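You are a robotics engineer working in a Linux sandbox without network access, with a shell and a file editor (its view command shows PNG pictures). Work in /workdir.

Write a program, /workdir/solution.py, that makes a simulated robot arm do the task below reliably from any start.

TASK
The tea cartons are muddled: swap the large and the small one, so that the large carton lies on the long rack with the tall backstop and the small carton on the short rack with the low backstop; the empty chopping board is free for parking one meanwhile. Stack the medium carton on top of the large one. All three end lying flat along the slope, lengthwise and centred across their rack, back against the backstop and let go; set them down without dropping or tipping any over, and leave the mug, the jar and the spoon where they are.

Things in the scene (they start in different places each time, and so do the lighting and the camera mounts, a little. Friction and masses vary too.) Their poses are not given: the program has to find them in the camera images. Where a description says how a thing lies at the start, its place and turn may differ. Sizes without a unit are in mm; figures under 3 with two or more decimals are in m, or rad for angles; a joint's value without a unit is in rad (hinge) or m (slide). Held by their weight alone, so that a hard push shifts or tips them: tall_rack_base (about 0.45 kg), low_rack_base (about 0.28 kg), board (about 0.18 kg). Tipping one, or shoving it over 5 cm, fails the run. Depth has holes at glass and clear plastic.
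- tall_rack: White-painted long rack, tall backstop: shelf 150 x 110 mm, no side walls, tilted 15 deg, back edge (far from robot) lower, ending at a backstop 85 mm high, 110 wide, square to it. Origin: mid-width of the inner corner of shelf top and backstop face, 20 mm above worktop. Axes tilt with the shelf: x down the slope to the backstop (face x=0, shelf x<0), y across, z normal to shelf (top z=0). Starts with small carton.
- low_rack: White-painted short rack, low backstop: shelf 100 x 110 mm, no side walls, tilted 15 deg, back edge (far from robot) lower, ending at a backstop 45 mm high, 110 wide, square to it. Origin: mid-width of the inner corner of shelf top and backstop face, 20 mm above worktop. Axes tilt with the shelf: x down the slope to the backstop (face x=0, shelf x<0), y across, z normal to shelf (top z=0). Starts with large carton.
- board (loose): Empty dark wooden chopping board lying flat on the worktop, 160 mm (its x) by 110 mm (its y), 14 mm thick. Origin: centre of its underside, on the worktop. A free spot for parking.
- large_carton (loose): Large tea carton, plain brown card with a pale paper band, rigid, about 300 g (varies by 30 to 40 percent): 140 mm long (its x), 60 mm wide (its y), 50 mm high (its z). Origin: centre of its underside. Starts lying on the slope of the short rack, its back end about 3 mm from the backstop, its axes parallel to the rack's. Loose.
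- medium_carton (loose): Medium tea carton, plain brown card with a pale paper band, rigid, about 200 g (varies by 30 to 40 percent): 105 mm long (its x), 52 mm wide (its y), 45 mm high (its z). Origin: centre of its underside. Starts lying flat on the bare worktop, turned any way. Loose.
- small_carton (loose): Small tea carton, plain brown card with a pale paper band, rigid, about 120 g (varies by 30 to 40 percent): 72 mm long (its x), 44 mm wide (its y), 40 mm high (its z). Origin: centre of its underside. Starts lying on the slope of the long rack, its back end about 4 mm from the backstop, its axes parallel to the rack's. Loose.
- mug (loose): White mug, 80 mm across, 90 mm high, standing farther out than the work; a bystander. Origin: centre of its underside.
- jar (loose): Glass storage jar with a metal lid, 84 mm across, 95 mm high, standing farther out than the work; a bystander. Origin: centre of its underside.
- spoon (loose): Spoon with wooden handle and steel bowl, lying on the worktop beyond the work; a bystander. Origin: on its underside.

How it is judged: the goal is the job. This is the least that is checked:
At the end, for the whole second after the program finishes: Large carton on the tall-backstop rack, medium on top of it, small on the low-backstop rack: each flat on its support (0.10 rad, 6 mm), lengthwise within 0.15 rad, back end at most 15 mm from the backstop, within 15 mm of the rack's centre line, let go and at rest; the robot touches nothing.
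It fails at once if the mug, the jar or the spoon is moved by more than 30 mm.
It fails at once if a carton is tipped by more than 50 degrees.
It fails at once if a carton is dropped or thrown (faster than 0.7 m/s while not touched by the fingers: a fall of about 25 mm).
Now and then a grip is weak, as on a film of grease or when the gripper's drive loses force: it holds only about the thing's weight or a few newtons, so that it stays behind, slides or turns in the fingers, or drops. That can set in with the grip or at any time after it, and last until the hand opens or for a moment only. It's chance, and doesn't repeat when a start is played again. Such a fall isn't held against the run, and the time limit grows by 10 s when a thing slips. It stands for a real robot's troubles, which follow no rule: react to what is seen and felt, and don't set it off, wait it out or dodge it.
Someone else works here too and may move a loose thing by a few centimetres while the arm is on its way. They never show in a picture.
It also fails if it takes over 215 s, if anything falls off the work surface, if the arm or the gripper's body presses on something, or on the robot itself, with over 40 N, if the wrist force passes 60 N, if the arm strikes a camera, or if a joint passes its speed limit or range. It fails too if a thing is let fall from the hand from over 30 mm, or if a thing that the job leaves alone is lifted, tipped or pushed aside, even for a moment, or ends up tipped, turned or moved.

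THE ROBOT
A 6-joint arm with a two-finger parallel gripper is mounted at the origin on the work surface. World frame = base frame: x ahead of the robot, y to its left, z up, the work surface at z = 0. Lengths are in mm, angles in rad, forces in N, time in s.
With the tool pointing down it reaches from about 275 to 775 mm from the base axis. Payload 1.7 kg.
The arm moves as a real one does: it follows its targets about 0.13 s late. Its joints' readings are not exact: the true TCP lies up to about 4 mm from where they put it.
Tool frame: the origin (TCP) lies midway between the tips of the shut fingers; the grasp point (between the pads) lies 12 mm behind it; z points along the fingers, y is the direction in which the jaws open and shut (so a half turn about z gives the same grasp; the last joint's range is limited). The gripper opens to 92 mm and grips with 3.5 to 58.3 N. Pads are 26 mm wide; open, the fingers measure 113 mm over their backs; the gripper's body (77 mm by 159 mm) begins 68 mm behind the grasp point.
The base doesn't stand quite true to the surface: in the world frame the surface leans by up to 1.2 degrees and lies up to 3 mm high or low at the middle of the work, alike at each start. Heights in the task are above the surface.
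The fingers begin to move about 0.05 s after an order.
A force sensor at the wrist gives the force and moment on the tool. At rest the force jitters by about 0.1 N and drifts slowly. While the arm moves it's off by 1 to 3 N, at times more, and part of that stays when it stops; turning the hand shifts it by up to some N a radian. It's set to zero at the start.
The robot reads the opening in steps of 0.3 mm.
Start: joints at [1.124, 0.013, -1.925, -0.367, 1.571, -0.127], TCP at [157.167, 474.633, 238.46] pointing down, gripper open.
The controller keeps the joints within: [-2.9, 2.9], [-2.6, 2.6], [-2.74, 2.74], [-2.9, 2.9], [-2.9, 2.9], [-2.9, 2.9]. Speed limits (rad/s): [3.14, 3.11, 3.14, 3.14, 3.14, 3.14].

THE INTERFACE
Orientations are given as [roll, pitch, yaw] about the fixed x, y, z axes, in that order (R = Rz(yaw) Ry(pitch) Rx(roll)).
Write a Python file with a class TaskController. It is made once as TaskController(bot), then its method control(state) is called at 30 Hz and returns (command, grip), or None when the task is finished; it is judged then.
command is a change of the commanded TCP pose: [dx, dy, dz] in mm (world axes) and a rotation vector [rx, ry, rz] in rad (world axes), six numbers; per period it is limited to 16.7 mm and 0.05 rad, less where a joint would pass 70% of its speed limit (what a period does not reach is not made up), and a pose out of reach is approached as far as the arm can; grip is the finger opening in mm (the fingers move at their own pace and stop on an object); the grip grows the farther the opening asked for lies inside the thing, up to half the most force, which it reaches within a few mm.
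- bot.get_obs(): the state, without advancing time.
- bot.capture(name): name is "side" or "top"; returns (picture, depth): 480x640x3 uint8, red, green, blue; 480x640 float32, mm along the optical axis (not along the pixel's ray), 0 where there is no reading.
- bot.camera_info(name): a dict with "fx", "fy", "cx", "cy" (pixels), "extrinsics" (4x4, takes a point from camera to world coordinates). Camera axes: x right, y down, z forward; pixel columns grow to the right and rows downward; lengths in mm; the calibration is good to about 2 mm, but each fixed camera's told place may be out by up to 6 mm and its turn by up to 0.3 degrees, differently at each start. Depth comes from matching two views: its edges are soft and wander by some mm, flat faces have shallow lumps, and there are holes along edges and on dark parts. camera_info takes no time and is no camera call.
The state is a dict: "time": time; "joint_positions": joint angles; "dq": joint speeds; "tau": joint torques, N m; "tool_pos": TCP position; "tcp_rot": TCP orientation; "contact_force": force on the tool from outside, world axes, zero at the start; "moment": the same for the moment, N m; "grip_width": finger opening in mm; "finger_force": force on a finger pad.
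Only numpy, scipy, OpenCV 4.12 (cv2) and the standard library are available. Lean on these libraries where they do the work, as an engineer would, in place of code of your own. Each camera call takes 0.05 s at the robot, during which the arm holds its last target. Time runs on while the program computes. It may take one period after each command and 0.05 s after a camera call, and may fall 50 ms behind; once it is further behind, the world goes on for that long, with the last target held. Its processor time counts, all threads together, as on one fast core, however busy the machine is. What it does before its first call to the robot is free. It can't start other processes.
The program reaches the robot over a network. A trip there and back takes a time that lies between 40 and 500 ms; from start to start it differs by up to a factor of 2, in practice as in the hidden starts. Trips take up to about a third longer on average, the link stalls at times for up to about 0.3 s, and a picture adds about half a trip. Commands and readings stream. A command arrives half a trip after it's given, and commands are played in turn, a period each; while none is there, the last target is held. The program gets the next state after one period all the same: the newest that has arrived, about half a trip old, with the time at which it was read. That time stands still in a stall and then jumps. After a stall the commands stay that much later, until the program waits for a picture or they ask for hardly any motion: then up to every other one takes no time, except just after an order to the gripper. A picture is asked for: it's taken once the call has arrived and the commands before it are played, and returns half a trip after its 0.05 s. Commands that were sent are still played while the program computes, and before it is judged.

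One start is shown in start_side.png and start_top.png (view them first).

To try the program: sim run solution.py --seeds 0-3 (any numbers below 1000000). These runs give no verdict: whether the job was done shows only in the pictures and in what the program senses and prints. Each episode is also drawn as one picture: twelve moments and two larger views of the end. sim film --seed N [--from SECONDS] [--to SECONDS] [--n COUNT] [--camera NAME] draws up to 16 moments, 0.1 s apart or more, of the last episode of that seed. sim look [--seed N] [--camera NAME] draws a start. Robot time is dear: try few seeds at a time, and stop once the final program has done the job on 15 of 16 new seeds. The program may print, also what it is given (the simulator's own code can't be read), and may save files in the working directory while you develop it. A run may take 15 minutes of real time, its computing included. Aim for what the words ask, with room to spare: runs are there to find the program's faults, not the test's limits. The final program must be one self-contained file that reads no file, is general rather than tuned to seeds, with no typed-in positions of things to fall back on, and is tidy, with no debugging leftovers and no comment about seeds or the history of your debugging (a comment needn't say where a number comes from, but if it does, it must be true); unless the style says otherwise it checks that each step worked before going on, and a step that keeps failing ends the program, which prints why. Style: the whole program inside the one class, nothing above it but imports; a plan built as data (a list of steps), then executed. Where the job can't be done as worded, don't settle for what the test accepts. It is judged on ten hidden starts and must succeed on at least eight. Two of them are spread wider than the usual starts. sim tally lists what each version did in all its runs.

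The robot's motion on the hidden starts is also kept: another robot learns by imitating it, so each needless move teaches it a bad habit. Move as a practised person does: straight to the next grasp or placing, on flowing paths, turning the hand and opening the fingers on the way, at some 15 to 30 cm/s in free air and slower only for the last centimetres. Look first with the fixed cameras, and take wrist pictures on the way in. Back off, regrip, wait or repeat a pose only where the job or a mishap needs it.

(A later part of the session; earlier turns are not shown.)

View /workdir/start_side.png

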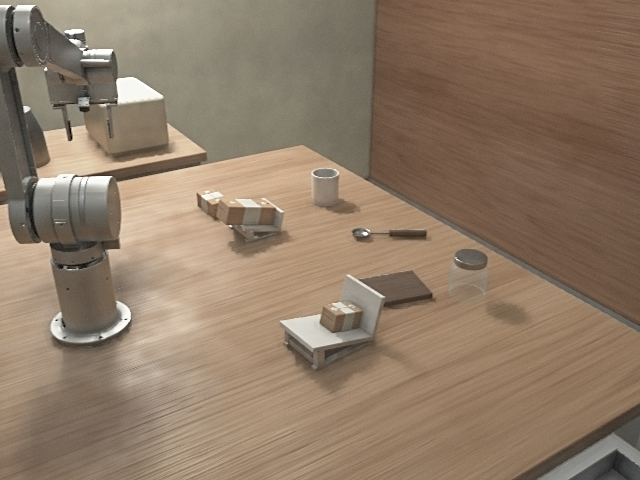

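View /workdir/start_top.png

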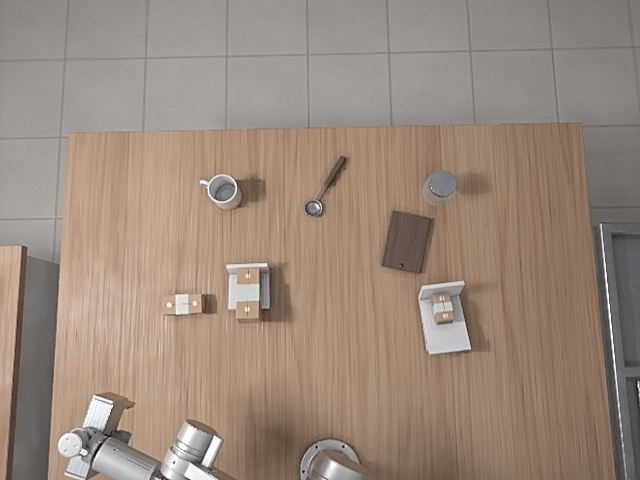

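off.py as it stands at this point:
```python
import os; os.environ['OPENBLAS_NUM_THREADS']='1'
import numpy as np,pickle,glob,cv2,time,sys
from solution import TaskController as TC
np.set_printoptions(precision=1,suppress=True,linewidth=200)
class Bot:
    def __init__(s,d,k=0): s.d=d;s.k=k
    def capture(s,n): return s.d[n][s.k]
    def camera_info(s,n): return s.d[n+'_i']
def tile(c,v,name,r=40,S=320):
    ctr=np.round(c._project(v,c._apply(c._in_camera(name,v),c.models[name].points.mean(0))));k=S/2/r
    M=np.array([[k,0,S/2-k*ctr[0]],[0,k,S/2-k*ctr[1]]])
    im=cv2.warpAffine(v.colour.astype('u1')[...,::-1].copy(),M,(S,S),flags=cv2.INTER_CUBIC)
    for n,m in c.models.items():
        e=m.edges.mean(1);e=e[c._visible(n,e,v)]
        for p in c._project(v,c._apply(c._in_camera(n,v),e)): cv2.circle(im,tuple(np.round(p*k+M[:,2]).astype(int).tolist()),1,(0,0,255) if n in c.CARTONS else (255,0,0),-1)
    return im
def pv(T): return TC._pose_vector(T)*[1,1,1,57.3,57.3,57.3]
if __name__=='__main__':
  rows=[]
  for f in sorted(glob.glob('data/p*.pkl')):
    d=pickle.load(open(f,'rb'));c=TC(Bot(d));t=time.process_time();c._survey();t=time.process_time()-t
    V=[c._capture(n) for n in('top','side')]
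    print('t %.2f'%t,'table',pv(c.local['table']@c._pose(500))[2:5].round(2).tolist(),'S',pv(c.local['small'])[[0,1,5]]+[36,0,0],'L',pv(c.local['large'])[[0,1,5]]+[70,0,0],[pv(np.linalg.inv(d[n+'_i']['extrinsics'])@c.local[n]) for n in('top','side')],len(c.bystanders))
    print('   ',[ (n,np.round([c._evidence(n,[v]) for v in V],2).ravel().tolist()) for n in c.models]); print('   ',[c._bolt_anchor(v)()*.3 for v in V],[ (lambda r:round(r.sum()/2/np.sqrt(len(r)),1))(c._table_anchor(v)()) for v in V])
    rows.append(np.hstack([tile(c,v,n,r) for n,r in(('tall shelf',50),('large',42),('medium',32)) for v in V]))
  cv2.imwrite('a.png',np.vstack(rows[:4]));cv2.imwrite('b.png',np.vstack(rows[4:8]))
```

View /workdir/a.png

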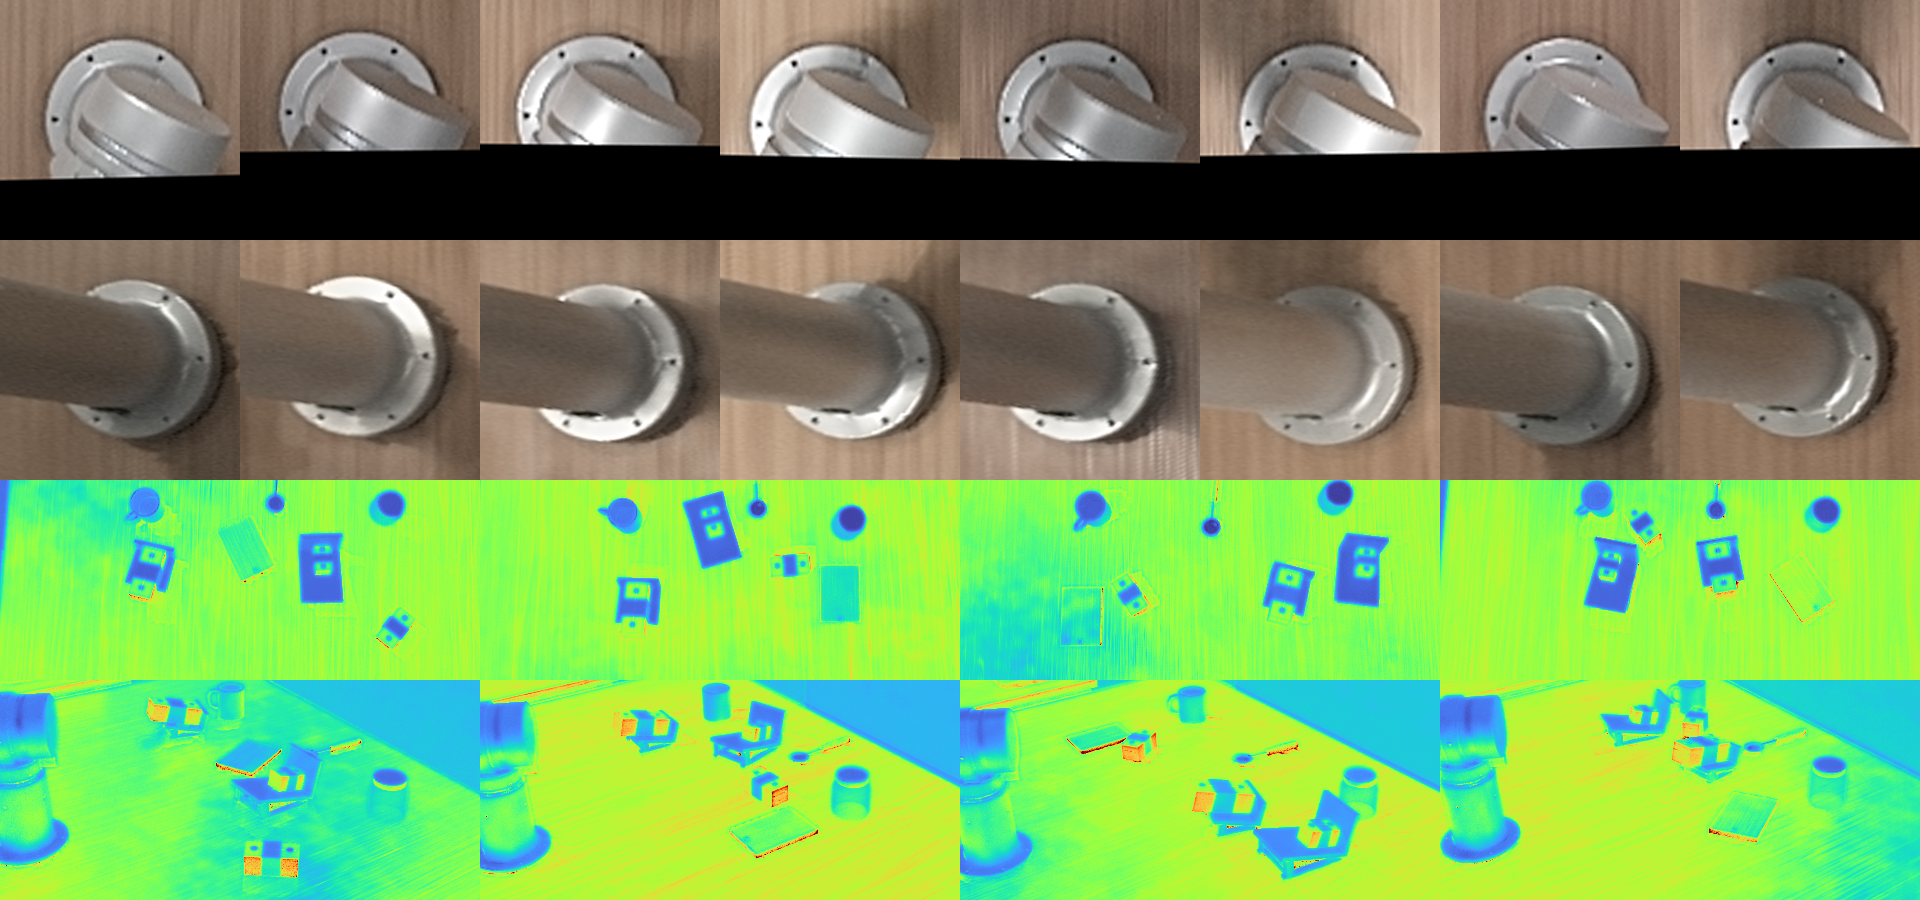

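```bash
cd /workdir; python3 - <<'E'
s=open('off.py').read()
s=s.replace("t=time.process_time();c._survey();t=time.process_time()-t","t=time.process_time()\n    try: c._survey()\n    except TC.Hopeless as e: print('!!!!',e)\n    t=time.process_time()-t")
open('off.py','w').write(s)
E
python3 off.py
```

View /workdir/a.png

```text
!!!! cannot find 'medium' in the pictures
t 0.38 table [-0.74, -0.26, -0.48] S [-3.6 -4.5 -0.3] L [-3.1 -3.7 -0.1] [array([-1.2,  0.9,  4.1, -0. , -0.1, -0. ]), array([-1.2, -1.7, -3.9,  0.1, -0.1,  0.1])] 0
    [('tall shelf', [0.7799999713897705, 0.6000000238418579, 0.7599999904632568, 0.5600000023841858]), ('low shelf', [0.4300000071525574, 0.49000000953674316, 0.49000000953674316, 0.17000000178813934]), ('board', [0.9900000095367432, 0.7900000214576721, 0.8899999856948853, 0.8899999856948853]), ('large', [0.9399999976158142, 0.25, 0.8899999856948853, 0.4699999988079071]), ('medium', [0.5199999809265137, 0.3799999952316284, 0.6000000238418579, -0.15000000596046448]), ('small', [0.9599999785423279, 0.009999999776482582, 0.9800000190734863, 0.3700000047683716])]
    [array([ 0.1,  0.1, -0.1, -0.1, -0.1,  0.1]), array([ 0.1, -0.2, -0.1, -0. ,  0.2,  0.3, -0.1,  0. ])] [np.float64(0.1), np.float64(0.3)]
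!!!! cannot find 'small' in the pictures
t 0.37 table [0.49, -0.22, -0.4] S [-3.6 -7.5 -1.3] L [-3.6  8.8 -0. ] [array([ 0.9,  4.1,  2.4, -0.2, -0. , -0.1]), array([-0.3,  0. , -3.6, -0.2, -0. ,  0.1])] 0
    [('tall shelf', [0.8199999928474426, 0.6200000047683716, 0.7400000095367432, 0.5600000023841858]), ('low shelf', [0.41999998688697815, 0.550000011920929, 0.6000000238418579, 0.38999998569488525]), ('board', [0.9900000095367432, 0.7799999713897705, 0.9599999785423279, 0.8899999856948853]), ('large', [0.9700000286102295, 0.3100000023841858, 0.9200000166893005, 0.6200000047683716]), ('medium', [0.9599999785423279, 0.28999999165534973, 0.9800000190734863, 0.5799999833106995]), ('small', [1.0, -0.17000000178813934, 0.9599999785423279, 0.550000011920929])]
    [array([ 0.2,  0. ,  0. , -0.2, -0. , -0.1]), array([-0.2, -0. , -0.2, -0. , -0. ,  0.2,  0.2, -0. ])] [np.float64(0.5), np.float64(0.2)]
!!!! cannot find 'medium' in the pictures
t 0.40 table [-2.08, -0.22, -0.34] S [-4.  -1.2 -0.6] L [-3.7  4.   0.2] [array([ 2.6,  1.1,  0.1, -0.1,  0. , -0.1]), array([-0.5, -2.1, -0. , -0. ,  0.1, -0.1])] 0
    [('tall shelf', [0.7699999809265137, 0.6800000071525574, 0.7799999713897705, 0.6200000047683716]), ('low shelf', [0.4000000059604645, 0.7200000286102295, 0.4300000071525574, 0.5600000023841858]), ('board', [0.9900000095367432, 0.7900000214576721, 0.8899999856948853, 0.8399999737739563]), ('large', [0.9800000190734863, 0.25, 0.8500000238418579, 0.5400000214576721]), ('medium', [0.5099999904632568, 0.2800000011920929, 0.5199999809265137, 0.07999999821186066]), ('small', [0.9300000071525574, 0.1599999964237213, 0.9599999785423279, 0.5799999833106995])]
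    [array([ 0. , -0.2, -0. , -0. ,  0.1, -0.1]), array([-0.2,  0.1, -0.1,  0. , -0.2,  0. ,  0.1, -0.2])] [np.float64(-0.3), np.float64(0.5)]
!!!! cannot find 'small' in the pictures
t 0.40 table [0.04, -0.19, -0.52] S [-4.  -5.8  0.5] L [-4.5 -0.1  0.2] [array([ 3.8, -2.5, -2.9,  0.1,  0.3,  0. ]), array([ 1.6, -3.5, -4.2,  0.1, -0.1, -0.1])] 0
    [('tall shelf', [0.7799999713897705, 0.6399999856948853, 0.6800000071525574, 0.3700000047683716]), ('low shelf', [0.3700000047683716, 0.6299999952316284, 0.4699999988079071, 0.3700000047683716]), ('board', [0.9700000286102295, 0.8299999833106995, 0.9900000095367432, 0.9200000166893005]), ('large', [0.9300000071525574, 0.4399999976158142, 0.8100000023841858, 0.46000000834465027]), ('medium', [0.9800000190734863, 0.1899999976158142, 0.9300000071525574, 0.6600000262260437]), ('small', [0.9900000095367432, 0.009999999776482582, 0.8700000047683716, 0.28999999165534973])]
    [array([0.1, 0.5, 0. , 0.1, 0.1, 0.2]), array([ 0.1,  0.1,  0.1, -0.3,  0. , -0.2,  0.2,  0. ])] [np.float64(-0.4), np.float64(0.4)]
!!!! cannot find 'medium' in the pictures
t 0.40 table [0.7, -0.19, -0.49] S [ -3.7 -10.2  -0.8] L [-4.2  7.9  0.8] [array([ 2.2, -0.8, -2. ,  0. , -0. , -0.1]), array([-1. , -0.4,  2.5, -0.1,  0.1, -0. ])] 0
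    [('tall shelf', [0.800000011920929, 0.6200000047683716, 0.7300000190734863, 0.800000011920929]), ('low shelf', [0.4000000059604645, 0.6000000238418579, 0.5299999713897705, 0.6700000166893005]), ('board', [0.9800000190734863, 0.8799999952316284, 0.8399999737739563, 0.8700000047683716]), ('large', [0.949999988079071, 0.25999999046325684, 0.9300000071525574, 0.5899999737739563]), ('medium', [0.5799999833106995, 0.27000001072883606, 0.7300000190734863, 0.05999999865889549]), ('small', [0.9800000190734863, 0.009999999776482582, 0.9200000166893005, 0.4399999976158142])]
    [array([-0. , -0. ,  0. ,  0.2, -0.1,  0.1]), array([-0.1,  0. , -0. , -0.1,  0.1,  0. ,  0.2, -0. ])] [np.float64(-0.2), np.float64(-0.0)]
!!!! cannot find 'small' in the pictures
t 0.41 table [-0.28, -0.07, -0.39] S [-4.9  2.6 -0. ] L [-4.3  3.5  0.1] [array([ 2.3, -2.2,  0.5,  0.1, -0.1, -0.3]), array([-1.7, -2.1,  1.7,  0. ,  0.2, -0.1])] 0
    [('tall shelf', [0.7699999809265137, 0.6200000047683716, 0.7900000214576721, 0.5400000214576721]), ('low shelf', [0.38999998569488525, 0.6200000047683716, 0.47999998927116394, 0.36000001430511475]), ('board', [0.9800000190734863, 0.8299999833106995, 0.9800000190734863, 0.9100000262260437]), ('large', [0.9399999976158142, 0.30000001192092896, 0.8999999761581421, 0.46000000834465027]), ('medium', [0.9599999785423279, 0.1899999976158142, 1.0, 0.6000000238418579]), ('small', [1.0, -0.05000000074505806, 0.8999999761581421, 0.3100000023841858])]
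    [array([ 0. ,  0.4, -0.1,  0.3, -0.1,  0.3]), array([ 0.2, -0. ,  0. , -0.1,  0.4, -0. ,  0.1,  0.1])] [np.float64(0.3), np.float64(0.2)]
!!!! cannot find 'medium' in the pictures
t 0.40 table [0.69, -0.42, -0.66] S [-3.2  9.6 -1.6] L [-3.8  2.3 -0.5] [array([-4.9, -2.2, -3.7, -0. ,  0.1,  0.1]), array([ 5.4,  3.1, -5.4,  0.2,  0. , -0. ])] 0
    [('tall shelf', [0.7799999713897705, 0.5199999809265137, 0.6600000262260437, 0.7300000190734863]), ('low shelf', [0.4300000071525574, 0.5899999737739563, 0.41999998688697815, 0.41999998688697815]), ('board', [0.9900000095367432, 0.7699999809265137, 0.9900000095367432, 0.8799999952316284]), ('large', [0.949999988079071, 0.17000000178813934, 0.9100000262260437, 0.5199999809265137]), ('medium', [0.5899999737739563, 0.3100000023841858, 0.5400000214576721, 0.0]), ('small', [0.9300000071525574, -0.17000000178813934, 0.75, 0.550000011920929])]
    [array([ 0. ,  0.4, -0. ,  0.4, -0. ,  0.5]), array([ 0.6, -0. ,  0.3, -0.2,  0.2,  0.1,  0. , -0. ])] [np.float64(0.4), np.float64(-0.5)]
!!!! cannot find 'medium' in the pictures
t 0.40 table [1.21, -0.32, -0.52] S [-4.4 -1.7  0.1] L [-4.5 -6.2  0.4] [array([-0.6, -1.4, -1. ,  0. , -0.1,  0.1]), array([ 1.5, -0.7, -4.8, -0.1, -0.1, -0.1])] 0
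    [('tall shelf', [0.7699999809265137, 0.6100000143051147, 0.7300000190734863, 0.4099999964237213]), ('low shelf', [0.4399999976158142, 0.6899999976158142, 0.4000000059604645, 0.47999998927116394]), ('board', [0.9700000286102295, 0.8600000143051147, 0.6800000071525574, 0.949999988079071]), ('large', [0.9800000190734863, 0.18000000715255737, 0.9599999785423279, 0.5899999737739563]), ('medium', [0.5400000214576721, 0.25999999046325684, 0.6200000047683716, -0.07000000029802322]), ('small', [0.9800000190734863, 0.14000000059604645, 0.8700000047683716, 0.2800000011920929])]
    [array([ 0.1,  0.2, -0. ,  0.3,  0. ,  0.1]), array([ 0.4, -0.1, -0.3, -0.4,  0.4,  0.1,  0.1,  0.2])] [np.float64(0.1), np.float64(0.2)]
```

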